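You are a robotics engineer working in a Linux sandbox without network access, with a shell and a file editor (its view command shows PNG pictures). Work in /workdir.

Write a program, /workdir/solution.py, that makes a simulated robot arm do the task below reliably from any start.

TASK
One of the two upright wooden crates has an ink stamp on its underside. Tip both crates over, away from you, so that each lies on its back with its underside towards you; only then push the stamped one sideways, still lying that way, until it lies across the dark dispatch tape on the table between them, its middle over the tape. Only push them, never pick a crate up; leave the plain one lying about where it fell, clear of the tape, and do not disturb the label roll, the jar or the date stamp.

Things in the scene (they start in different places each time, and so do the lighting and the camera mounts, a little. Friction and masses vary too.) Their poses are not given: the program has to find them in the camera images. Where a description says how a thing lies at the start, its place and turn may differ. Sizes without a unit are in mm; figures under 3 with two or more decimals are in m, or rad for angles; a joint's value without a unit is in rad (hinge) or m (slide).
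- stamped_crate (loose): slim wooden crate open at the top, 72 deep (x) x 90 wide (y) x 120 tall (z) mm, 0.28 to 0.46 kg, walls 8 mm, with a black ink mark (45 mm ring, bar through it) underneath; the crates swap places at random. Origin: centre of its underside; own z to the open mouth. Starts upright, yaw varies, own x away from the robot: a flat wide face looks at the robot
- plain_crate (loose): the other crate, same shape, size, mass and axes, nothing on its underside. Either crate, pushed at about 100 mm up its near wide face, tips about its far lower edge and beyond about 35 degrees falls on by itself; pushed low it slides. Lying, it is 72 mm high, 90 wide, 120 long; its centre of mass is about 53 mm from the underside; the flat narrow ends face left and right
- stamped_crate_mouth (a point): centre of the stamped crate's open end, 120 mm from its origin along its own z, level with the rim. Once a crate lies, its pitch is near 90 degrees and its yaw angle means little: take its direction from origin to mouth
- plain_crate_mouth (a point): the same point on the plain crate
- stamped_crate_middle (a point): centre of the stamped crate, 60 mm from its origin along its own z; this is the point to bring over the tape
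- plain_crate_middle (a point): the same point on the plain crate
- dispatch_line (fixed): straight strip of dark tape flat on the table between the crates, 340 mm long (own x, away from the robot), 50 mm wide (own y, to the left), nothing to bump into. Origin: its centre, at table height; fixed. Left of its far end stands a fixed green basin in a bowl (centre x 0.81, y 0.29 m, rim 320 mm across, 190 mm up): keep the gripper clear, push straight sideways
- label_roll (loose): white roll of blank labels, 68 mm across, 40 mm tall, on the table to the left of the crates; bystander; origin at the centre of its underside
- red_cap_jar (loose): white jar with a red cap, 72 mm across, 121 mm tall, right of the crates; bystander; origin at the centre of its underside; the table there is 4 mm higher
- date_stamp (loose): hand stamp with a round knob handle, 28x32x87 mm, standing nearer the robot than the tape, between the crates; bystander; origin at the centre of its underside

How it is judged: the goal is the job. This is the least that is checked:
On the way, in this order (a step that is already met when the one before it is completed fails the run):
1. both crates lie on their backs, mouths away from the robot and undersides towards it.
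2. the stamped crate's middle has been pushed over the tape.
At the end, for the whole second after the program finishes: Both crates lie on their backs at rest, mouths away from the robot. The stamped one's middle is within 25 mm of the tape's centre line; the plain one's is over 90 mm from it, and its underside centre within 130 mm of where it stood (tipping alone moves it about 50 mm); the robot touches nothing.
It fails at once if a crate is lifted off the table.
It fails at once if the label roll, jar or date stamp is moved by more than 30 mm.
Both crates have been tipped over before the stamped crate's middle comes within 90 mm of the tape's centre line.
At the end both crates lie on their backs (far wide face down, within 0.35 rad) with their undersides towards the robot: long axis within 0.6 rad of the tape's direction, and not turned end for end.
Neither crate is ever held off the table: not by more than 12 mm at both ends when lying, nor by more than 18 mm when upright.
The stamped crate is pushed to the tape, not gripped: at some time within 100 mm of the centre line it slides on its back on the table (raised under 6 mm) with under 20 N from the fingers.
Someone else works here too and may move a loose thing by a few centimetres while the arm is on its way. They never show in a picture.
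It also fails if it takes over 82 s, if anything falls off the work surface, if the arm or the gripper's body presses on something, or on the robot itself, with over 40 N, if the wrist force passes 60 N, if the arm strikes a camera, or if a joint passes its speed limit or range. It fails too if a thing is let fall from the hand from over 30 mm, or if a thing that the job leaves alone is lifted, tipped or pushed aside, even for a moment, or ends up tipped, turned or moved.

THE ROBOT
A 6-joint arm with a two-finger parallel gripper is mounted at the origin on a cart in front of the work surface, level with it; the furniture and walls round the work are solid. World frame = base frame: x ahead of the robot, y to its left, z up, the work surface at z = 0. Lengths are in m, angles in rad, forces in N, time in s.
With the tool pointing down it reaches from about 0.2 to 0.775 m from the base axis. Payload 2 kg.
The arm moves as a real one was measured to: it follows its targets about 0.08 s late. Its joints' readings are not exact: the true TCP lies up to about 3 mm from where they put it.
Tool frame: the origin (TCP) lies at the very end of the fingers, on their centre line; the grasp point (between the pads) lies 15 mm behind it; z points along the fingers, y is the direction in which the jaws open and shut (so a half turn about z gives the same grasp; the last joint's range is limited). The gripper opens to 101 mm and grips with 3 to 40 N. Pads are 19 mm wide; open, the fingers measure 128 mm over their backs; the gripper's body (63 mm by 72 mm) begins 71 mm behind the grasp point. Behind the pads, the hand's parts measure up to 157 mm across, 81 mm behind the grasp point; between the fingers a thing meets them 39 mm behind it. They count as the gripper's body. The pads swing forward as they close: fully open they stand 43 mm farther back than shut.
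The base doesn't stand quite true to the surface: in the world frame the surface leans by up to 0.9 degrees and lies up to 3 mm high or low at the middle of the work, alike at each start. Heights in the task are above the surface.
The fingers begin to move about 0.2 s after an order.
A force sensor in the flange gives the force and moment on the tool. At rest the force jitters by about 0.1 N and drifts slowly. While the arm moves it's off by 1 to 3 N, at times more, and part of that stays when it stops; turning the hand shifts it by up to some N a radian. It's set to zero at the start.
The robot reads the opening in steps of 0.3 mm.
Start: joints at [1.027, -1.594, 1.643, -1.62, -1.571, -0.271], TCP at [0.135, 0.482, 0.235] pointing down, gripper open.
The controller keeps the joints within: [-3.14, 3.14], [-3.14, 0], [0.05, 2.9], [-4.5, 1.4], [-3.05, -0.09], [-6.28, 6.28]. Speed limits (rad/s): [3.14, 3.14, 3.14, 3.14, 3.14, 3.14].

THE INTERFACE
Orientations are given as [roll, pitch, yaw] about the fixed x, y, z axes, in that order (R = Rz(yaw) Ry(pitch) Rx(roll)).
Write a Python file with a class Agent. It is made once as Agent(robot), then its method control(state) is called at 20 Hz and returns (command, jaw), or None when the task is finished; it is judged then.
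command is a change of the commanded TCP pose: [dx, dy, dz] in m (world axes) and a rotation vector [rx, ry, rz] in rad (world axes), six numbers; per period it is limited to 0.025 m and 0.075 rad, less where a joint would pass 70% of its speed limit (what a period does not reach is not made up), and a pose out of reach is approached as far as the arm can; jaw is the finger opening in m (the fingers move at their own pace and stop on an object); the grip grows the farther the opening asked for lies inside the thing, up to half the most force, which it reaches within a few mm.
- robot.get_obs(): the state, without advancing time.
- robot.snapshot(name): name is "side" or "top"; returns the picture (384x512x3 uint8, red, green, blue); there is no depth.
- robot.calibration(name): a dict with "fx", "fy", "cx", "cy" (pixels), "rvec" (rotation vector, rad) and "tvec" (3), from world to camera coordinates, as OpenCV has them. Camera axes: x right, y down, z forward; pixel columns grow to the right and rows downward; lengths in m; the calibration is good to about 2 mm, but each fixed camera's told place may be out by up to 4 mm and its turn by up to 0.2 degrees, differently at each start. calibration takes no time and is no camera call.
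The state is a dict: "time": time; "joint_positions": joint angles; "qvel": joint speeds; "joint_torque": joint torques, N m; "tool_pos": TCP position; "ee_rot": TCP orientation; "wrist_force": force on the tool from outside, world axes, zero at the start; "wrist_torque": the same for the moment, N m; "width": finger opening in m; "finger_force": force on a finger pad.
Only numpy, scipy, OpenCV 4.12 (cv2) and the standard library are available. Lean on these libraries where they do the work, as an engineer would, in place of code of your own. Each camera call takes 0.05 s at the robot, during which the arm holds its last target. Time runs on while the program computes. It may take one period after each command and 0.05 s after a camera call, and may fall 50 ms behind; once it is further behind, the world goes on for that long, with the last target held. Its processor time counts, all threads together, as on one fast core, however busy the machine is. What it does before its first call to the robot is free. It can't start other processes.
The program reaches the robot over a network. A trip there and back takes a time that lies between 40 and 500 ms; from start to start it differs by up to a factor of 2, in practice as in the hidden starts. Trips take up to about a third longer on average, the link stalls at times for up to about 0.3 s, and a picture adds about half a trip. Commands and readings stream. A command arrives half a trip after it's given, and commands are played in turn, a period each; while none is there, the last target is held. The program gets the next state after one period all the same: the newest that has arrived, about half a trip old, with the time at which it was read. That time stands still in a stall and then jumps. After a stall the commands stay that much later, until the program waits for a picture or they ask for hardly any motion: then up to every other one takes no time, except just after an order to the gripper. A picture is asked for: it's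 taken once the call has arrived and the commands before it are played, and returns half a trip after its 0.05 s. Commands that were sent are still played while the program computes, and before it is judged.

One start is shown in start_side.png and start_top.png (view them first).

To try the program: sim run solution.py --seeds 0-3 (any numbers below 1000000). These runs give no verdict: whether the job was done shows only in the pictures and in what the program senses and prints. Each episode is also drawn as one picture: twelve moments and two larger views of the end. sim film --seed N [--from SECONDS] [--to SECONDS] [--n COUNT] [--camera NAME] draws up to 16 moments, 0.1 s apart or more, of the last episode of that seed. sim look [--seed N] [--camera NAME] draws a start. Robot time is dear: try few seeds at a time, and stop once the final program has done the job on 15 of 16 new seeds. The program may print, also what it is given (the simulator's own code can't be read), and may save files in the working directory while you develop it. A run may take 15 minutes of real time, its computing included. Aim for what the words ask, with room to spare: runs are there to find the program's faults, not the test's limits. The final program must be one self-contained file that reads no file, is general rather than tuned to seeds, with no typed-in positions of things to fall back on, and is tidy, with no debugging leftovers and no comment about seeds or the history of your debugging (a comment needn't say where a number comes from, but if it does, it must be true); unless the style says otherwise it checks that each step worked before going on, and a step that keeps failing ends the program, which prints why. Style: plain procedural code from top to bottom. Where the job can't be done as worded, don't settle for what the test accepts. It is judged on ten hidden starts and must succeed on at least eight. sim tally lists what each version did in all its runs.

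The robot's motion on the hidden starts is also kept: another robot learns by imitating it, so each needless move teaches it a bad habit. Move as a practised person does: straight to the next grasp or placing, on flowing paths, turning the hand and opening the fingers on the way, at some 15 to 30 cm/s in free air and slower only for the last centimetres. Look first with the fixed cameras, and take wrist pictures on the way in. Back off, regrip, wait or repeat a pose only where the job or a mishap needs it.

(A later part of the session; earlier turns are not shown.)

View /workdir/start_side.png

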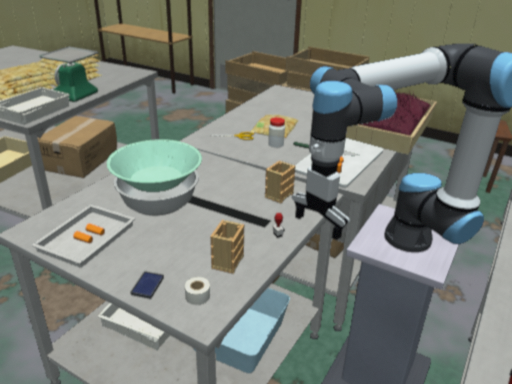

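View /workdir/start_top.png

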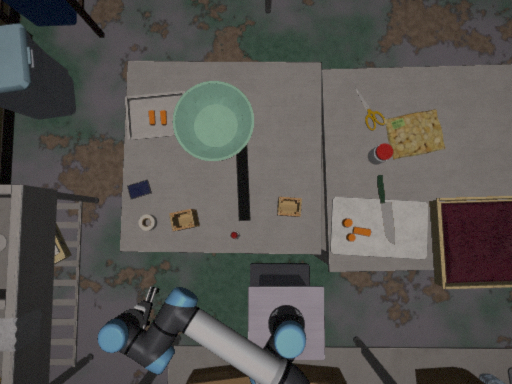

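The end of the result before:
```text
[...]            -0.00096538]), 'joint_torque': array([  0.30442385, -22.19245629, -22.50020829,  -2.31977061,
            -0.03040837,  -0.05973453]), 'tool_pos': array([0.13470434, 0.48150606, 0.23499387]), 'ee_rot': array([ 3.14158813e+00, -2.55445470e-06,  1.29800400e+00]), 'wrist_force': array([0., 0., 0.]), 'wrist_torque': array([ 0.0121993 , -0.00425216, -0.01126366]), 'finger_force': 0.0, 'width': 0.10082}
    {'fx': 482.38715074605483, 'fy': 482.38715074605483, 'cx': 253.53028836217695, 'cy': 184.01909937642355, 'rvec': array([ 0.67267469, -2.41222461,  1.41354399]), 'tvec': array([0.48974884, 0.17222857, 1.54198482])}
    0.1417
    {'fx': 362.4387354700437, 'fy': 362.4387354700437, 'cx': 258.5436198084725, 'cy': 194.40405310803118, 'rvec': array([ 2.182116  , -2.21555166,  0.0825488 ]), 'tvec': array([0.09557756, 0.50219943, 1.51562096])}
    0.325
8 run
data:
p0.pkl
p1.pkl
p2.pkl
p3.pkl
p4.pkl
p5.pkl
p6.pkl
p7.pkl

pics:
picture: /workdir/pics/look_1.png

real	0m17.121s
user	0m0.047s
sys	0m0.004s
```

```bash
cd /workdir; cat > v.py <<'E'
import pickle,cv2,numpy as np
T=[];S=[]
for i in range(8):
    d=pickle.load(open(f'data/p{i}.pkl','rb'))
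    for n in ('side','top'):
        c=d['c'+n];R=cv2.Rodrigues(c['rvec'])[0];print(n,(-R.T@c['tvec']).round(3),end=' ')
    print()
    T.append(cv2.resize(d['top'][100:280,100:420,::-1],None,fx=1.5,fy=1.5));S.append(cv2.resize(d['side'][100:320,100:400,::-1],None,fx=1.6,fy=1.6))
g=lambda L:np.vstack([np.hstack(L[:4]),np.hstack(L[4:])])
cv2.imwrite('a.png',np.vstack([g(T),g(S)]))
E
python3 v.py
```

View /workdir/a.png

```text
side [-0.227  1.35   0.925] top [0.412 0.094 1.568] 
side [-0.226  1.355  0.911] top [0.41  0.113 1.549] 
side [-0.204  1.354  0.929] top [0.396 0.095 1.572] 
side [-0.209  1.36   0.934] top [0.412 0.101 1.546] 
side [-0.223  1.347  0.935] top [0.395 0.082 1.57 ] 
side [-0.224  1.335  0.903] top [0.413 0.113 1.541] 
side [-0.219  1.362  0.935] top [0.413 0.101 1.543] 
side [-0.196  1.351  0.918] top [0.386 0.101 1.574]
```

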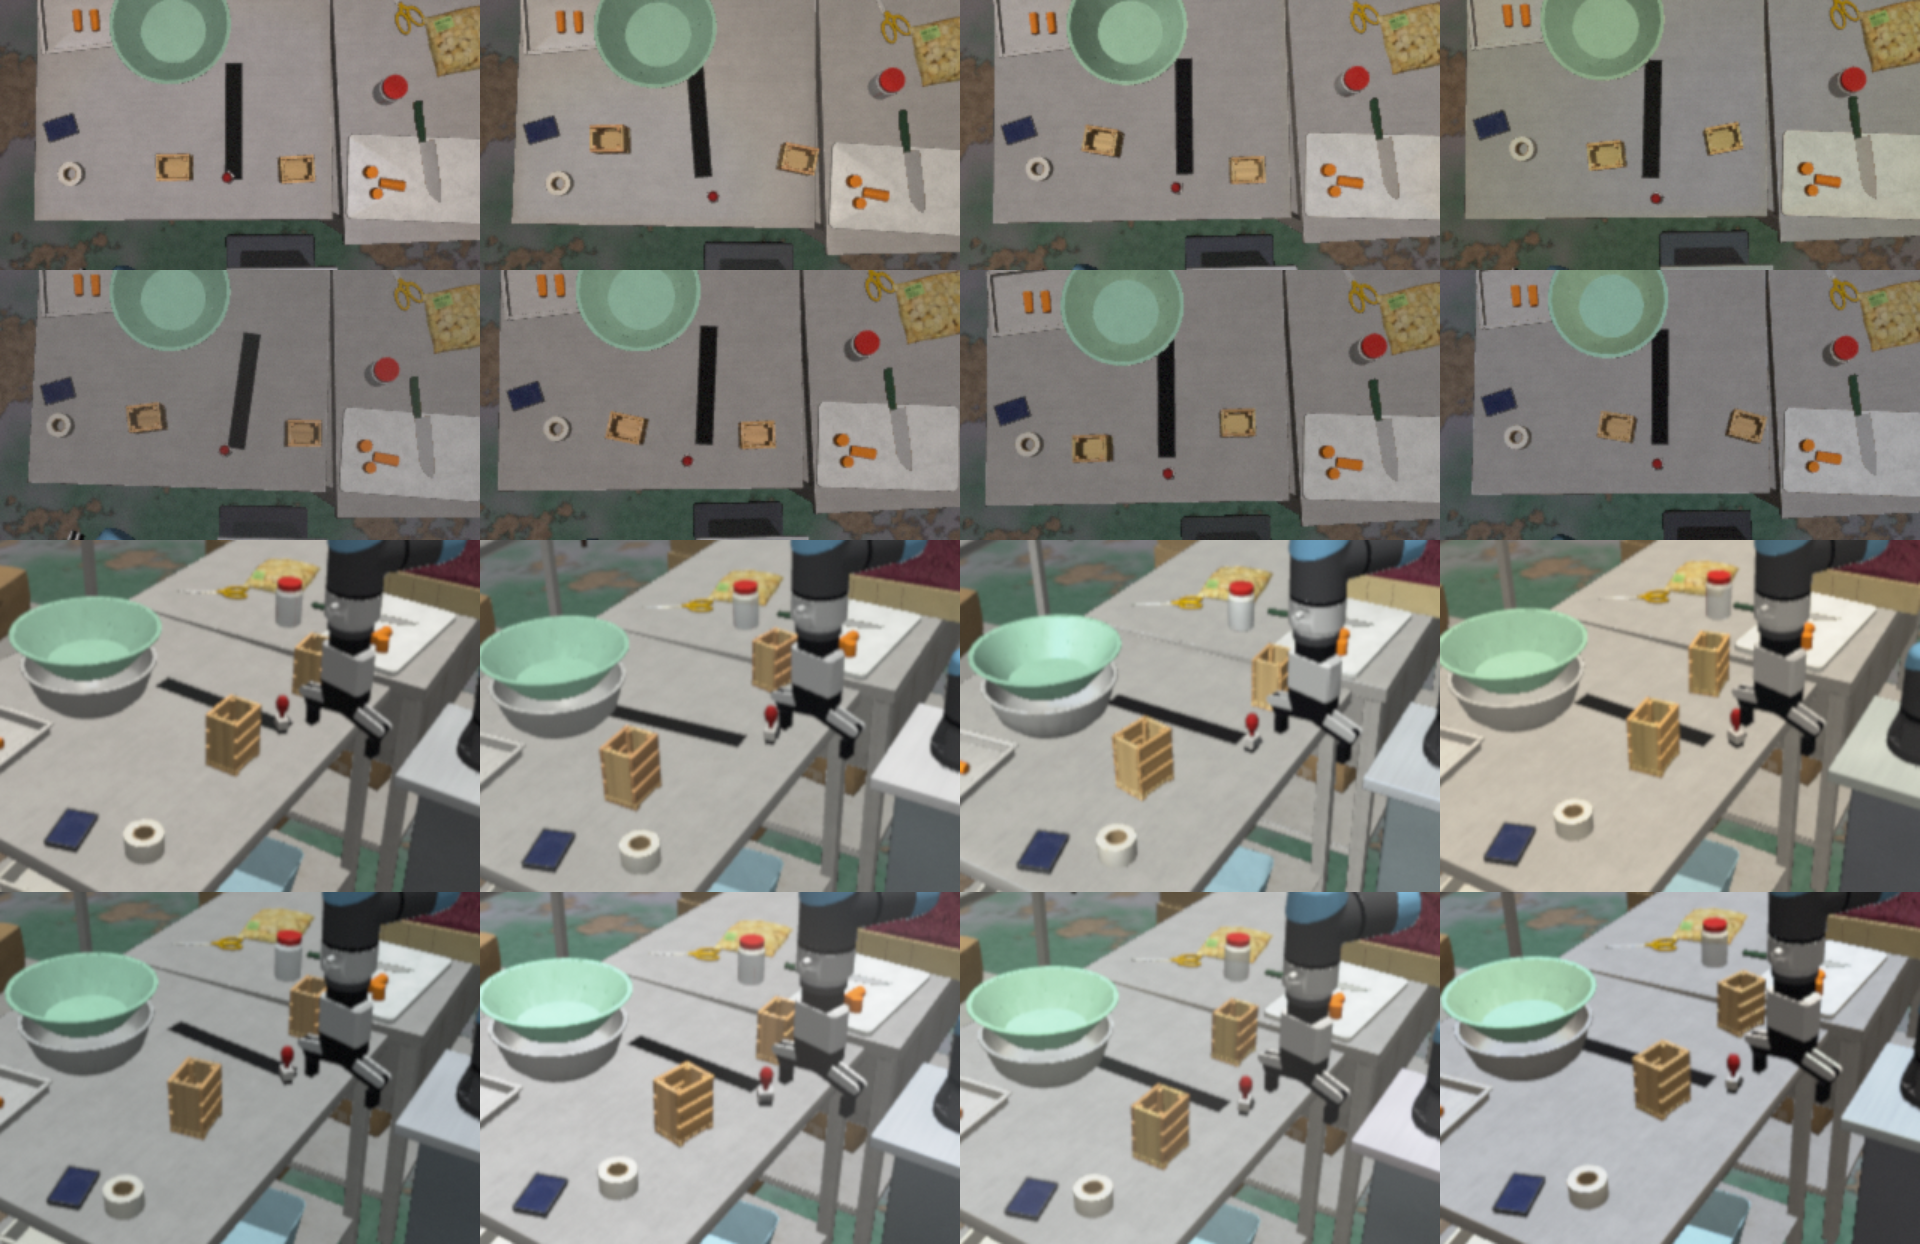

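```bash
cd /workdir; cat > v2.py <<'E'
import pickle,cv2,numpy as np
rows=[]
for i in (1,4,7):
    d=pickle.load(open(f'data/p{i}.pkl','rb'))
    r=[]
    for n,sl in (('top',np.s_[130:260,120:400]),('side',np.s_[150:280,150:430])):
        im=d[n].astype(np.float32)[sl]
        g=np.median(im.reshape(-1,3),0); im2=im/g; print(n,g)
        R,G,B=im2[...,0],im2[...,1],im2[...,2]
        s=(R-B)/(R+B+.1); h=(G-B)/np.maximum(R-B,.01)
        r.append(np.vstack([d[n][sl][...,::-1],cv2.applyColorMap(np.clip(s*400,0,255).astype(np.uint8),cv2.COLORMAP_JET),cv2.applyColorMap(np.clip(h*255*(s>.1),0,255).astype(np.uint8),cv2.COLORMAP_JET)]))
    rows.append(np.vstack(r))
cv2.imwrite('a.png',cv2.resize(np.hstack(rows),None,fx=2,fy=2,interpolation=0))
E
python3 v2.py
```

View /workdir/a.png

```text
top [153. 146. 138.]
side [161. 164. 158.]
top [122. 118. 116.]
side [147. 152. 149.]
top [124. 122. 121.]
side [168. 174. 173.]
```

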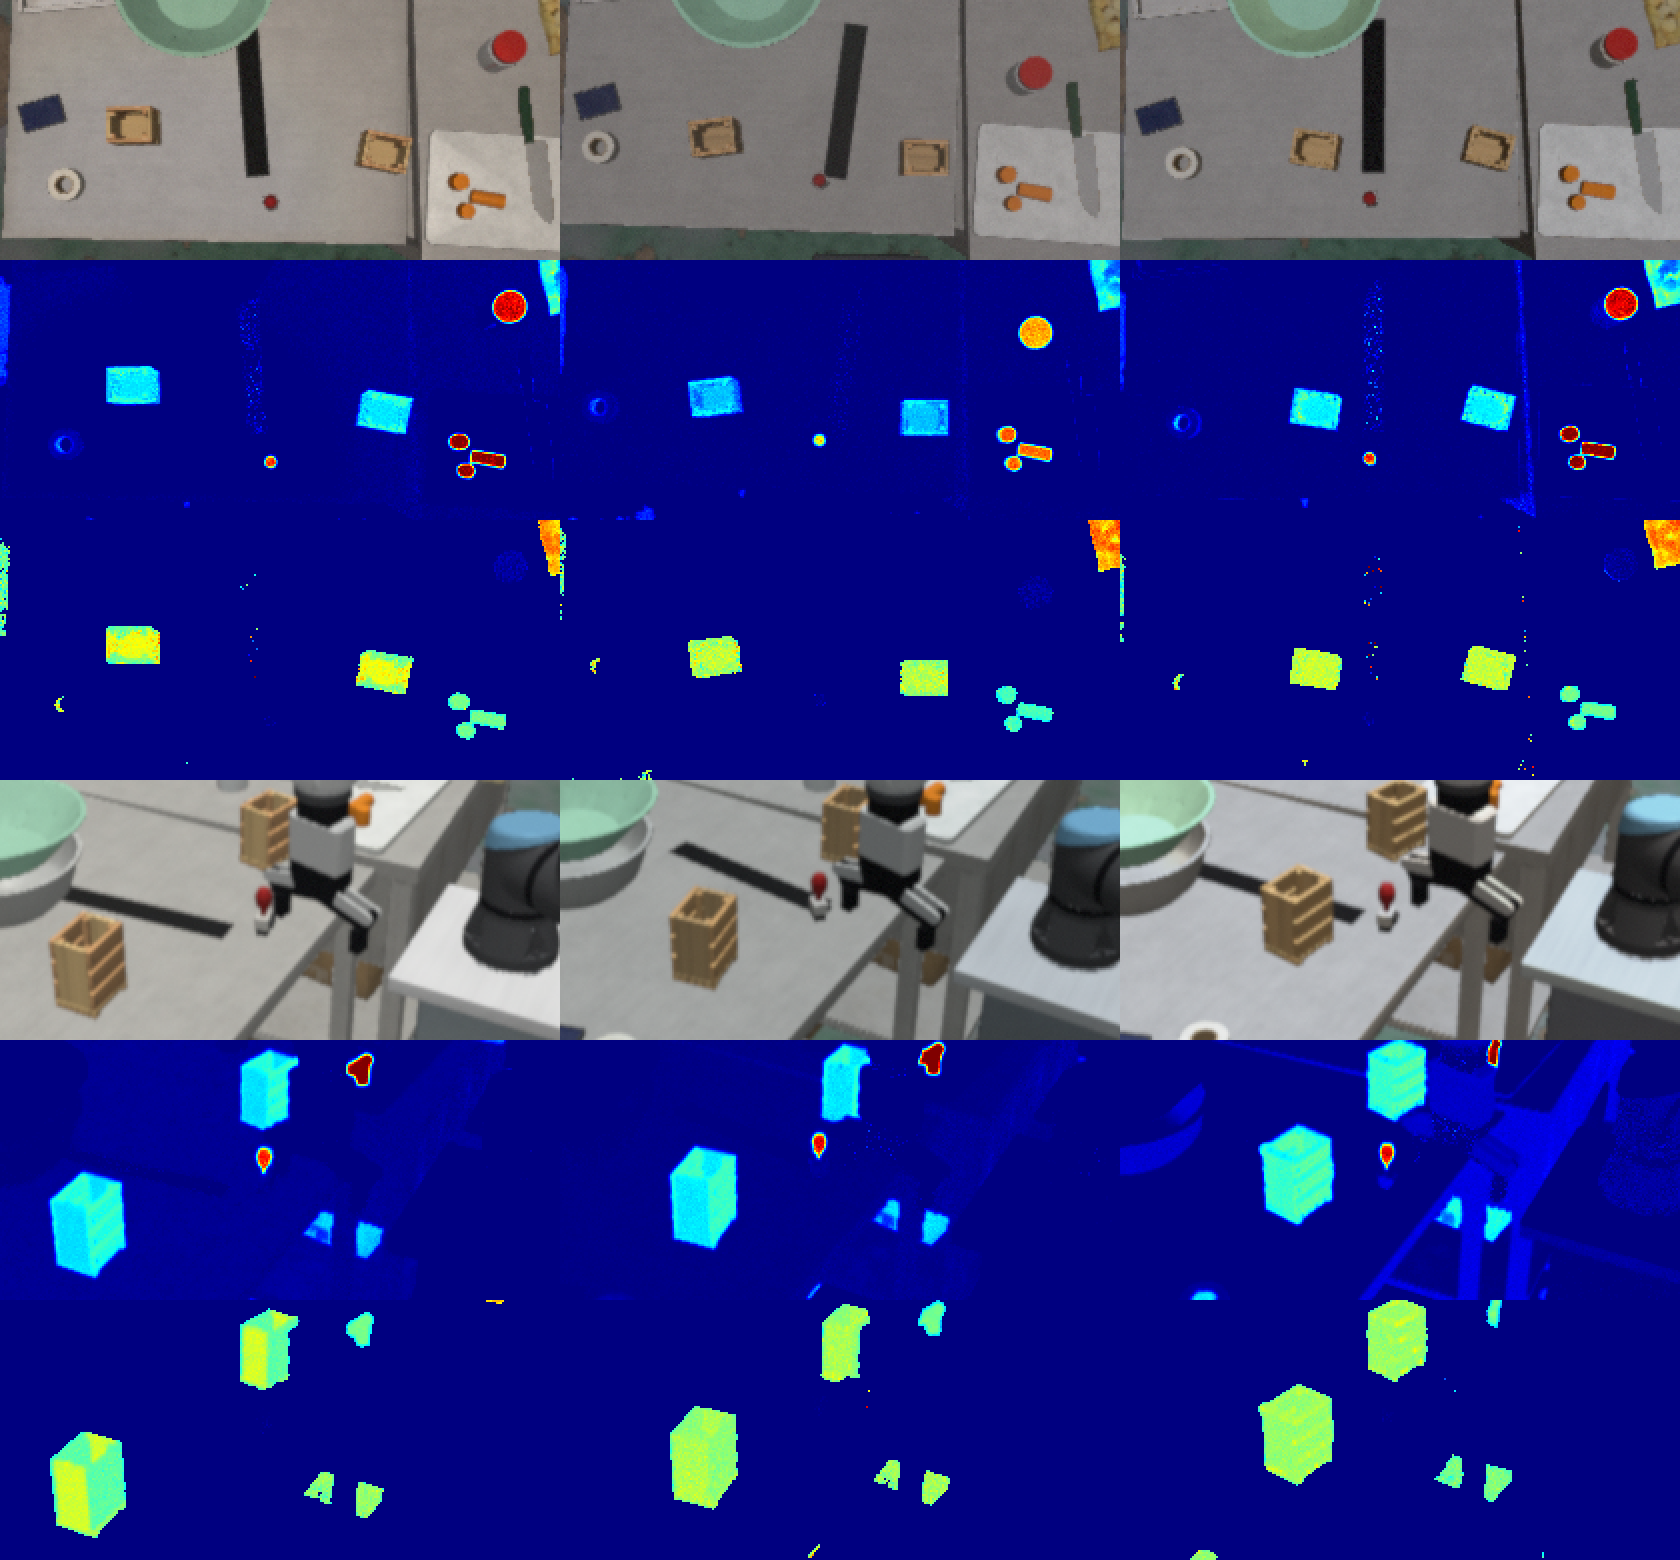

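```bash
cd /workdir; cat > solution.py <<'E'
"""Tip two crates onto their backs, then push the stamped one onto the dispatch tape.

The hand points down throughout and pushes with two half-open fingers side by side, so that a
crate cannot swing about the contact. A hand pose is [x, y, z, yaw] of the fingertips.
A crate is a dict: "xy" centre of its footprint, "z" height of the table under it, "yaw" heading
away from the robot, "lying", and "ink", the darkness of its underside's mark once that is seen.
"""
import itertools

import cv2
import numpy as np
from scipy.optimize import least_squares
from scipy.spatial.transform import Rotation

PERIOD = 0.05

# Things
DEPTH, WIDTH, HEIGHT = 0.072, 0.090, 0.120
MASS_CENTRE = 0.053                     # from a crate's underside
MARK_RADIUS = 0.0225
TAPE_WIDTH = 0.050
KNOB_HEIGHT = 0.075                     # of the date stamp
BASIN_CENTRE, BASIN_RADIUS = np.array([0.81, 0.29]), 0.160

# Hand
JAW = 0.040
PAD_HALF_WIDTH = 0.0095
PAD_SETBACK = 0.005                     # fingertips behind the TCP at this opening
HAND_RADIUS = 0.055

# Motion
TRAVEL_Z, TIP_Z, HOVER_Z, PUSH_Z = 0.155, 0.103, 0.110, 0.038
TIP_GAP, PUSH_GAP = 0.055, 0.035        # between fingers and crate when the hand stops to look
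TIP_ANGLE = np.radians(42)
FOLLOW_THROUGH = 0.020
TRAVEL_SPEED, NEAR_SPEED, TIP_SPEED, PUSH_SPEED = 0.27, 0.15, 0.09, 0.13
TURN_SPEED = 1.2
BLEND_PERIODS = 9
FORCE_LIMIT = 25.0

# Checks
ATTEMPTS = 3
MAX_MISFIT = 0.25
INK_THRESHOLD = 0.15
ON_TAPE = 0.015
MAX_SKEW = 0.45
CLEAR_OF_TAPE = 0.090

# Table area within the arm's reach, as a grid of points
GRID_STEP = 0.002
GRID_X, GRID_Y = np.meshgrid(np.arange(0.26, 0.78, GRID_STEP), np.arange(-0.5, 0.7, GRID_STEP),
                             indexing="ij")


class Failure(Exception):
    """The job cannot go on; the message says why."""


def ahead(yaw):
    return np.array([np.cos(yaw), np.sin(yaw)])


def left_of(yaw):
    return np.array([-np.sin(yaw), np.cos(yaw)])


# ---------------------------------------------------------------- pictures

def project(view, points):
    """Pixels at which world points (..., 3) appear."""
    rays = points @ view["R"].T + view["t"]
    return rays[..., :2] / rays[..., 2:] * view["focal"] + view["centre"]


def sample(view, image, points):
    """Values of an image at a 2-D array of world points."""
    return cv2.remap(image, project(view, points).astype(np.float32), None, cv2.INTER_LINEAR)


def plan_view(view, image, z):
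    """An image redrawn on the table grid, true to scale for things at height z."""
    return sample(view, image, np.dstack([GRID_X, GRID_Y, np.full_like(GRID_X, z)]))


def arm_mask(view, state):
    """Pixels that the arm may hide, from a capsule around each link."""
    q = state["joint_positions"]
    out, across, up = np.append(ahead(q[0]), 0), np.append(left_of(q[0]), 0), np.array([0, 0, 1.0])
    shoulder = 0.1625 * up
    elbow = shoulder + 0.425 * (np.cos(q[1]) * out - np.sin(q[1]) * up)
    wrist = elbow + 0.392 * (np.cos(q[1] + q[2]) * out - np.sin(q[1] + q[2]) * up)
    tcp = state["tool_pos"]
    jaw_axis = np.append(left_of(state["ee_rot"][2]), 0)
    links = [(shoulder + 0.138 * across, elbow + 0.138 * across, 0.075),
             (elbow + 0.138 * across, elbow, 0.075),
             (elbow, wrist, 0.058),
             (wrist, wrist + 0.133 * across, 0.058),
             (wrist + 0.133 * across, tcp + 0.333 * up, 0.058),
             (tcp + 0.36 * up, tcp + 0.13 * up, 0.055)]
    for side in (-1, 1):
        finger = tcp + side * (state["width"] / 2 + 0.007) * jaw_axis
        links += [(finger + 0.015 * up, finger + 0.05 * up, 0.018),
                  (finger + 0.06 * up, tcp + 0.11 * up, 0.032)]
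    mask = np.zeros(view["rgb"].shape[:2], np.uint8)
    for start, end, radius in links:
        ends = np.array([start, end])
        distance = (ends @ view["R"][2] + view["t"][2]).min()
        a, b = project(view, ends).round().astype(int).tolist()
        cv2.line(mask, a, b, 1, round(2 * radius * view["focal"][0] / distance))
    return mask


def take_view(robot, name):
    """One camera's picture, with colours relative to the table, and what is wood, red or hidden."""
    image = robot.snapshot(name).astype(np.float32)
    calibration = robot.calibration(name)
    view = {"R": Rotation.from_rotvec(np.array(calibration["rvec"])).as_matrix(),
            "t": np.array(calibration["tvec"]),
            "focal": np.array([calibration["fx"], calibration["fy"]]),
            "centre": np.array([calibration["cx"], calibration["cy"]])}
    table = sample(view, image, np.dstack([GRID_X, GRID_Y, 0 * GRID_X])[::8, ::8])
    view["rgb"] = image / np.median(table, axis=(0, 1))
    red, green, blue = cv2.split(view["rgb"])
    warmth = (red - blue) / (red + blue + 0.1)
    yellowness = (green - blue) / np.maximum(red - blue, 0.01)
    view["wood"] = np.clip((warmth - 0.06) / 0.14, 0, 1) * (yellowness > 0.3) * (warmth < 0.55)
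    view["red"] = ((warmth > 0.2) & (yellowness < 0.2)).astype(np.float32)
    view["arm"] = arm_mask(view, robot.get_obs())
    return view


def blobs(mask):
    """Grid points (n, 2) of each connected region of a plan-view mask."""
    mask = cv2.morphologyEx(mask.astype(np.uint8), cv2.MORPH_OPEN, np.ones((5, 5), np.uint8))
    count, labels = cv2.connectedComponents(mask)
    return [np.column_stack([GRID_X[labels == i], GRID_Y[labels == i]]) for i in range(1, count)]


def rectangle(points):
    """Centre, short side, long side and direction of the short side of a region."""
    centre, (a, b), degrees = cv2.minAreaRect(points.astype(np.float32))
    direction = np.radians(degrees if a < b else degrees + 90)
    return np.array(centre), min(a, b), max(a, b), (direction + np.pi / 2) % np.pi - np.pi / 2


# ---------------------------------------------------------------- finding things

def find_tape(top):
    """The tape's centre line: its near end "xy" and its direction "yaw"."""
    for points in blobs(plan_view(top, top["rgb"], 0).max(axis=2) < 0.6):
        xs, row, counts = np.unique(points[:, 0], return_inverse=True, return_counts=True)
        ys = np.bincount(row, points[:, 1]) / counts
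        whole = np.abs(counts * GRID_STEP - TAPE_WIDTH) < 0.007
        if whole.sum() * GRID_STEP > 0.15:
            slope, offset = np.polyfit(xs[whole], ys[whole], 1)
            return {"xy": np.array([xs[0], offset + slope * xs[0]]), "yaw": np.arctan(slope)}
    raise Failure("the dispatch tape is not in the top picture")


def beside_tape(tape, xy):
    """Distance to the left of the tape's centre line."""
    return (xy - tape["xy"]) @ left_of(tape["yaw"])


def find_date_stamp(top, tape):
    """Place of the red knob near the tape's near end, or None if it is hidden."""
    knobs = [points.mean(axis=0) for points in blobs(plan_view(top, top["red"], KNOB_HEIGHT) > 0.5)]
    return next((xy for xy in knobs if np.linalg.norm(xy - tape["xy"]) < 0.2), None)


def find_crates(views, tape):
    """The upright crates to the left and to the right of the tape."""
    top = views["top"]
    guesses = []
    for points in blobs(plan_view(top, top["wood"], HEIGHT) > 0.5):
        xy, short, long, yaw = rectangle(points)
        if abs(short - DEPTH) < 0.022 and abs(long - WIDTH - 0.01) < 0.03:
            guesses.append({"xy": xy, "z": 0.0, "yaw": yaw, "lying": False, "ink": None})
    guesses.sort(key=lambda guess: abs(beside_tape(tape, guess["xy"])))
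    crates = []
    for side in (1, -1):
        fits = (fit_crate(views, g) for g in guesses if side * beside_tape(tape, g["xy"]) > 0)
        crates.append(next((crate for crate, misfit in fits if misfit < MAX_MISFIT), None))
    if None in crates:
        raise Failure("there is not one upright crate on each side of the tape")
    return crates


def corners(pose, lying):
    x, y, z, yaw = pose
    length, height = (HEIGHT, DEPTH) if lying else (DEPTH, HEIGHT)
    box = np.array(list(itertools.product((-length / 2, length / 2), (-WIDTH / 2, WIDTH / 2),
                                          (0, height))))
    return np.column_stack([[x, y] + box[:, :2] @ [ahead(yaw), left_of(yaw)], z + box[:, 2]])


def silhouette(view, points, pixels):
    """How much of each pixel the convex hull of some world points covers."""
    outline = project(view, points)
    outline = outline[cv2.convexHull(outline.astype(np.float32), returnPoints=False).ravel()]
    edges = np.roll(outline, -1, axis=0) - outline
    inward = edges[:, ::-1] * [-1, 1] / np.linalg.norm(edges, axis=1, keepdims=True)
    depth = (inward @ pixels - (inward * outline).sum(axis=1, keepdims=True)).min(axis=0)
    return np.clip(0.5 + depth / 2, 0, 1)


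def fit_crate(views, guess):
    """Fit a box to the wood in the pictures; return the crate and the share that does not match."""
    start = np.array([*guess["xy"], guess["z"], guess["yaw"]])
    windows = []
    for view in views.values():
        outline = project(view, corners(start, guess["lying"]))
        low = np.maximum(outline.min(axis=0) - 14, 0).astype(int)
        high = (outline.max(axis=0) + 14).astype(int)
        rows, columns = np.nonzero(view["arm"][low[1]:high[1], low[0]:high[0]] == 0)
        pixels = np.array([columns + low[0], rows + low[1]])
        windows.append((view, pixels.astype(float), view["wood"][pixels[1], pixels[0]]))
    wood = np.concatenate([seen for _, _, seen in windows])

    def model(pose):
        points = corners(pose, guess["lying"])
        return np.concatenate([silhouette(view, points, pixels) for view, pixels, _ in windows])

    def residuals(pose):
        return np.append(model(pose) - wood, (pose - start) * [5, 5, 400, 1])

    pose = least_squares(residuals, start, x_scale=[0.01, 0.01, 0.01, 0.2], method="lm",
                         ftol=1e-3, max_nfev=120).x
    covered = model(pose)
    misfit = np.abs(covered - wood).sum() / covered.sum() if covered.sum() > 150 else np.inf
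    return dict(guess, xy=pose[:2], z=pose[2], yaw=pose[3]), misfit


def tipped(crate, lying):
    """The crate as it would be after tipping about its far lower edge, or as it was before."""
    if crate["lying"] == lying:
        return dict(crate)
    shift = (DEPTH + HEIGHT) / 2 * ahead(crate["yaw"])
    return dict(crate, xy=crate["xy"] + (shift if lying else -shift), lying=lying)


def read_ink(side, crate):
    """How much darker the middle of a lying crate's underside is than the wood around it."""
    across, up = np.meshgrid(np.linspace(-0.036, 0.036, 37), np.linspace(-0.028, 0.028, 29))
    centre = crate["xy"] - HEIGHT / 2 * ahead(crate["yaw"])
    points = np.dstack([centre + across[..., None] * left_of(crate["yaw"]),
                        crate["z"] + DEPTH / 2 + up])
    if sample(side, side["arm"], points).any():
        return None
    brightness = sample(side, side["rgb"], points)[..., 0]
    radius = np.hypot(across, up)
    return 1 - brightness[radius < MARK_RADIUS].mean() / np.median(brightness[radius > 0.028])


def look(robot, crates, names=("side", "top")):
    """Take new pictures and bring the crates up to date."""
    views = {name: take_view(robot, name) for name in names}
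    for crate in crates:
        found, misfit = fit_crate(views, crate)
        if misfit > MAX_MISFIT:
            found, misfit = fit_crate(views, tipped(crate, not crate["lying"]))
        if misfit > MAX_MISFIT:
            raise Failure("a crate is neither upright nor on its back near where it should be")
        crate.update(found)
        if crate["lying"] and crate["ink"] is None:
            crate["ink"] = read_ink(views["side"], crate)
    return views


# ---------------------------------------------------------------- moving

def hand_pose(xy, z, yaw):
    return np.array([*xy, z - PAD_SETBACK, yaw])


def move(robot, hand, waypoints):
    """Go through (pose, speed) waypoints in one blended motion; hand is the commanded pose."""
    poses = np.array([hand] + [pose for pose, _ in waypoints])
    legs = np.diff(poses, axis=0)
    durations = np.maximum(np.linalg.norm(legs[:, :3], axis=1) / [speed for _, speed in waypoints],
                           np.abs(legs[:, 3]) / TURN_SPEED)
    times = np.append(0, np.cumsum(durations))
    ticks = np.arange(0, times[-1] + PERIOD, PERIOD)
    window = np.hanning(BLEND_PERIODS + 2)[1:-1]
    steps = np.column_stack([np.convolve(np.diff(np.interp(ticks, times, axis)), window / window.sum())
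                             for axis in poses.T])
    for step in steps:
        force = np.linalg.norm(robot.get_obs()["wrist_force"])
        if force > FORCE_LIMIT:
            raise Failure(f"the hand has run into something ({force:.0f} N)")
        hand += step
        yield np.array([*step[:3], 0, 0, step[3]]), JAW


def travel(hand, goal, height):
    """Waypoints of an arch from the hand to a goal, at least this high in between."""
    distance = np.linalg.norm(goal[:2] - hand[:2])
    ramp = min(0.035 / max(distance, 1e-3), 0.4)
    waypoints = []
    for share, end in ((ramp, hand), (1 - ramp, goal)):
        pose = hand + share * (goal - hand)
        pose[2] = max(pose[2], height - PAD_SETBACK)
        if end[2] < pose[2]:
            waypoints.append((pose, TRAVEL_SPEED))
    return waypoints + [(goal, TRAVEL_SPEED)]


def behind(crate, gap):
    """Hand pose at tipping height, this far short of an upright crate's near face."""
    xy = crate["xy"] - (DEPTH / 2 + PAD_HALF_WIDTH + gap) * ahead(crate["yaw"])
    return hand_pose(xy, TIP_Z, crate["yaw"])


def tipping_stroke(crate):
    """Waypoints that follow the touched point round the far lower edge, past the balance point."""
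    waypoints = [(behind(crate, 0.012), NEAR_SPEED)]
    pivot = crate["xy"] + (DEPTH / 2 - PAD_HALF_WIDTH) * ahead(crate["yaw"])
    for angle in np.linspace(0, TIP_ANGLE, 7):
        reach = TIP_Z * np.sin(angle) - DEPTH * np.cos(angle)
        z = TIP_Z * np.cos(angle) + DEPTH * np.sin(angle)
        waypoints.append((hand_pose(pivot + reach * ahead(crate["yaw"]), z, crate["yaw"]), TIP_SPEED))
    end = waypoints[-1][0] + np.append(FOLLOW_THROUGH * ahead(crate["yaw"]), [0, 0])
    return waypoints + [(end, NEAR_SPEED)]


def beside(xy, yaw, side, gap, z):
    """Hand pose this far from a lying crate's left (side 1) or right (-1) face, jaws along it."""
    at = (xy - (HEIGHT / 2 - MASS_CENTRE) * ahead(yaw)
          + side * (WIDTH / 2 + PAD_HALF_WIDTH + gap) * left_of(yaw))
    return hand_pose(at, z, yaw + np.pi / 2)


def outer_side(tape, crate):
    return np.sign(beside_tape(tape, crate["xy"]))


def hover_pose(tape, crate):
    return beside(crate["xy"], crate["yaw"], outer_side(tape, crate), PUSH_GAP, HOVER_Z)


def place_on_tape(tape, crate, date_stamp):
    """Where the crate's middle should end: straight across, but clear of date stamp and basin."""
    direction = ahead(tape["yaw"])
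    along = (crate["xy"] - tape["xy"]) @ direction
    farthest = (BASIN_CENTRE - tape["xy"]) @ direction - BASIN_RADIUS - HAND_RADIUS - 0.02
    nearest = HEIGHT / 2
    if date_stamp is not None:
        nearest = max(nearest, (date_stamp - tape["xy"]) @ direction + HEIGHT / 2 + 0.045)
    return tape["xy"] + max(min(along, farthest), nearest) * direction


def pushing_stroke(tape, crate, goal):
    """Waypoints that come down beside the crate, slide it to the goal, square it up and let go."""
    xy, yaw, side = crate["xy"], crate["yaw"], outer_side(tape, crate)
    return [(beside(xy, yaw, side, PUSH_GAP, HOVER_Z - 0.02), NEAR_SPEED),
            (beside(xy, yaw, side, 0.025, PUSH_Z + 0.015), NEAR_SPEED),
            (beside(xy, yaw, side, 0, PUSH_Z), TIP_SPEED),
            (beside(xy + 0.6 * (goal - xy), tape["yaw"], side, 0, PUSH_Z), PUSH_SPEED),
            (beside(goal, tape["yaw"], side, 0, PUSH_Z), PUSH_SPEED)]


# ---------------------------------------------------------------- the job

def likely_stamped(crates):
    """The crate whose underside shows the mark or, failing that, one not yet seen from below."""
    return max(crates, key=lambda crate: INK_THRESHOLD if crate["ink"] is None else crate["ink"])


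def job(robot):
    """Yield the commands for the whole job."""
    state = robot.get_obs()
    hand = np.append(state["tool_pos"], state["ee_rot"][2])
    views = {name: take_view(robot, name) for name in ("side", "top")}
    tape = find_tape(views["top"])
    crates = find_crates(views, tape)
    date_stamp = find_date_stamp(views["top"], tape)

    # Tip the crates. The hand stops short of each contact for a fresh look, which also shows
    # whether the crate before has fallen.
    stroke = []
    for _ in range(len(crates) + ATTEMPTS):
        start = stroke[-1][0] if stroke else hand
        standing = [crate for crate in crates if not crate["lying"]]
        if not standing:
            goal = hover_pose(tape, likely_stamped(crates))
            yield from move(robot, hand, stroke + travel(start, goal, HOVER_Z))
            stroke = []
            views = look(robot, crates)
            standing = [crate for crate in crates if not crate["lying"]]
            if not standing:
                break
            start = hand
        crate = standing[0]
        yield from move(robot, hand, stroke + travel(start, behind(crate, TIP_GAP), TRAVEL_Z))
        look(robot, crates)
        stroke = [] if crate["lying"] else tipping_stroke(crate)
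        crate.update(tipped(crate, True))
    else:
        raise Failure("a crate will not tip over")

    stamped = likely_stamped(crates)
    plain = next(crate for crate in crates if crate is not stamped)

    # Push the stamped crate onto the tape.
    for _ in range(ATTEMPTS):
        side = outer_side(tape, stamped)
        seen = find_date_stamp(views["top"], tape)
        date_stamp = date_stamp if seen is None else seen
        goal = place_on_tape(tape, stamped, date_stamp)
        hover = hover_pose(tape, stamped)
        approach = travel(hand, hover, HOVER_Z) if np.linalg.norm(hover[:2] - hand[:2]) > 0.02 else []
        yield from move(robot, hand, approach + pushing_stroke(tape, stamped, goal))
        yield from move(robot, hand, [
            (beside(goal, tape["yaw"], side, 0.02, PUSH_Z + 0.015), NEAR_SPEED),
            (beside(goal, tape["yaw"], side, 0.06, TRAVEL_Z), TRAVEL_SPEED)])
        stamped.update(xy=goal, yaw=tape["yaw"])
        views = look(robot, crates)
        if abs(beside_tape(tape, stamped["xy"])) < ON_TAPE:
            break
    else:
        raise Failure("the stamped crate will not come to rest on the tape")
    print("Done: the stamped crate lies on the tape.")


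class Agent:
    def __init__(self, robot):
        self.commands = job(robot)

    def control(self, state):
        try:
            return next(self.commands, None)
        except Failure as failure:
            print(f"Stopped: {failure}.")
            return None
E
cat > off.py <<'E'
import pickle,cv2,numpy as np,time,glob,sys
import solution as S
class R:
    def __init__(s,d): s.d=d
    def snapshot(s,n): return s.d[n]
    def calibration(s,n): return s.d['c'+n]
    def get_obs(s): return s.d['obs']
np.set_printoptions(precision=3,suppress=True)
def draw(views,crates):
    out=[]
    for n,v in views.items():
        im=cv2.resize(np.clip(v['rgb'][...,::-1]*150,0,255).astype(np.uint8),None,fx=2,fy=2)
        cs,_=cv2.findContours(cv2.resize(v['arm'],None,fx=2,fy=2),0,1);cv2.drawContours(im,cs,-1,(0,0,255))
        for c in crates:
            for p in S.project(v,S.corners([*c['xy'],c['z'],c['yaw']],c['lying'])): cv2.circle(im,tuple((p*2+.5).round().astype(int).tolist()),1,(255,0,0),-1)
        out.append(im)
    return np.hstack(out)
if __name__=='__main__':
  for i in range(len(glob.glob('data/p*.pkl'))):
    r=R(pickle.load(open(f'data/p{i}.pkl','rb')));t=time.process_time()
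    views={n:S.take_view(r,n) for n in('side','top')};t1=time.process_time()
    tape=S.find_tape(views['top']);cr=S.find_crates(views,tape);ds=S.find_date_stamp(views['top'],tape)
    print(i,'t %.3f %.3f'%(t1-t,time.process_time()-t1),tape['xy'],'%.3f'%tape['yaw'],ds)
    for c in cr:
        print('    ',c['xy'],'z %.4f yaw %.3f off %.3f'%(c['z'],c['yaw'],S.beside_tape(tape,c['xy'])),'mis %.3f'%S.fit_crate(views,c)[1],[ (np.append(f['xy'],f['yaw'])-np.append(c['xy'],c['yaw'])) for f in (S.fit_crate({n:views[n]},c)[0] for n in views)], '%.2f'%S.fit_crate(views,S.tipped(c,True))[1])
    if i==0: cv2.imwrite('a.png',draw(views,cr))
E
OMP_NUM_THREADS=1 python3 off.py
```

View /workdir/a.png

```text
0 t 0.053 0.209 [0.404 0.13 ] -0.014 [0.409 0.146]
     [0.44  0.291] z 0.0028 yaw 0.047 off 0.161 mis 0.078 [array([ 0.004, -0.005,  0.018]), array([-0.001, -0.   , -0.043])] 0.26
     [ 0.429 -0.045] z 0.0004 yaw 0.059 off -0.175 mis 0.089 [array([-0.001, -0.002, -0.043]), array([ 0.001,  0.   , -0.013])] 0.70
1 t 0.025 0.193 [0.432 0.169] 0.082 [0.379 0.14 ]
     [0.532 0.422] z -0.0072 yaw 0.053 off 0.244 mis 0.089 [array([ 0.003, -0.006,  0.038]), array([ 0.003,  0.003, -0.038])] 0.22
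     [ 0.479 -0.092] z -0.0110 yaw -0.159 off -0.264 mis 0.097 [array([-0.006,  0.004, -0.061]), array([ 0.002,  0.   , -0.036])] 0.30
2 t 0.017 0.176 [0.424 0.156] -0.016 [0.387 0.179]
     [0.523 0.381] z -0.0030 yaw -0.185 off 0.227 mis 0.073 [array([ 0.005, -0.005, -0.012]), array([-0.002, -0.001, -0.005])] 0.24
     [ 0.429 -0.017] z -0.0073 yaw -0.016 off -0.173 mis 0.097 [array([-0.001,  0.006, -0.001]), array([-0.001, -0.002,  0.03 ])] 0.29
3 t 0.018 0.153 [0.4   0.187] -0.040 [0.345 0.17 ]
     [0.462 0.3  ] z 0.0041 yaw 0.113 off 0.115 mis 0.131 [array([ 0.004, -0.006,  0.008]), array([ 0.001,  0.002, -0.026])] 0.28
     [ 0.501 -0.015] z 0.0006 yaw 0.214 off -0.198 mis 0.148 [array([ 0.002, -0.006,  0.014]), array([ 0.001,  0.001, -0.044])] 0.48
4 t 0.017 0.165 [0.406 0.11 ] -0.113 [0.4   0.141]
     [0.485 0.359] z 0.0010 yaw 0.197 off 0.256 mis 0.100 [array([ 0.004, -0.005,  0.003]), array([-0.001,  0.001, -0.048])] 0.29
     [ 0.45  -0.075] z -0.0020 yaw 0.038 off -0.179 mis 0.120 [array([-0.002,  0.   , -0.059]), array([ 0.001,  0.   , -0.011])] 0.24
5 t 0.019 0.191 [0.414 0.13 ] -0.056 [0.37  0.174]
     [0.462 0.338] z -0.0004 yaw -0.200 off 0.210 mis 0.073 [array([ 0.005, -0.005,  0.034]), array([-0.001, -0.001, -0.015])] 0.23
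     [ 0.437 -0.014] z -0.0043 yaw 0.018 off -0.143 mis 0.077 [array([-0.002,  0.002, -0.024]), array([ 0.   , -0.   ,  0.002])] 0.51
6 t 0.021 0.173 [0.414 0.199] -0.016 [0.37  0.191]
     [0.445 0.394] z 0.0034 yaw 0.044 off 0.195 mis 0.080 [array([ 0.004, -0.005,  0.041]), array([-0.001,  0.001, -0.045])] 0.24
     [0.503 0.002] z -0.0017 yaw 0.063 off -0.196 mis 0.100 [array([ 0.004, -0.005,  0.038]), array([-0.002, -0.001, -0.064])] 0.27
7 t 0.017 0.189 [0.432 0.167] -0.020 [0.376 0.172]
     [0.479 0.281] z -0.0012 yaw -0.173 off 0.115 mis 0.077 [array([ 0.004, -0.007, -0.002]), array([-0.   ,  0.001, -0.003])] 0.23
     [ 0.474 -0.076] z -0.0055 yaw -0.279 off -0.242 mis 0.073 [array([-0.001, -0.001, -0.058]), array([ 0.001,  0.   , -0.003])] 0.36
```

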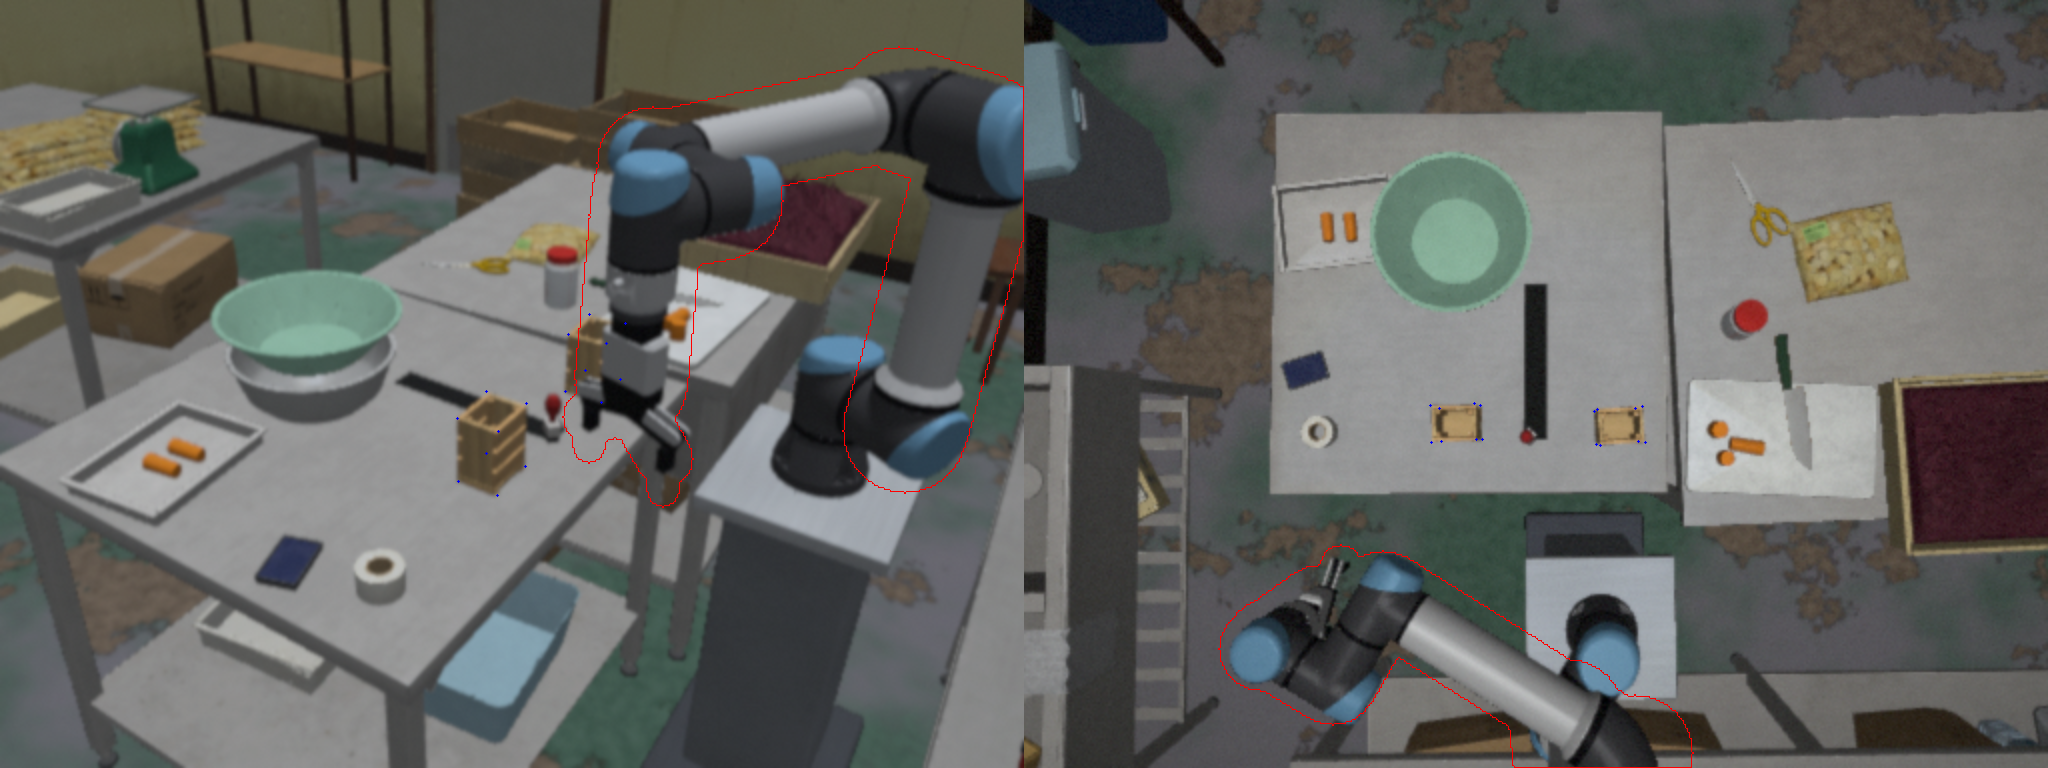

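```bash
cd /workdir; time (for s in $(seq 100 159); do sim look --seed $s --camera top >/dev/null; done); ls pics | head -5; python3 -c "
import cv2,glob
for f in glob.glob('pics/*')[:3]: print(f,cv2.imread(f).shape)"
cat > v3.py <<'E'
from off import *
r=R(pickle.load(open('data/p0.pkl','rb')))
out=[]
for n in('side','top'):
    v=S.take_view(r,n);im=cv2.resize(r.d[n][...,::-1],None,fx=5,fy=5,interpolation=cv2.INTER_CUBIC)
    a=np.linspace(0,6.283,80)
    for rad,z,col in((.16,.19,(0,0,255)),(.14,.11,(255,0,0)),(.10,0,(0,255,255))):
        for p in S.project(v,np.c_[.81+rad*np.cos(a),.29+rad*np.sin(a),z+0*a]): cv2.circle(im,tuple((p*5+2).round().astype(int).tolist()),2,col,-1)
    out.append(im[600:1150,450:1100] if n=='side' else im[330:880,750:1400])
cv2.imwrite('a.png',np.hstack(out))
E
python3 v3.py
```

View /workdir/a.png

```text
look_1.png
look_10.png
look_11.png
look_12.png
look_13.png
pics/look_22.png (384, 512, 3)
pics/look_47.png (384, 512, 3)
pics/look_18.png (384, 512, 3)

real	5m33.422s
user	0m3.720s
sys	0m1.302s
```

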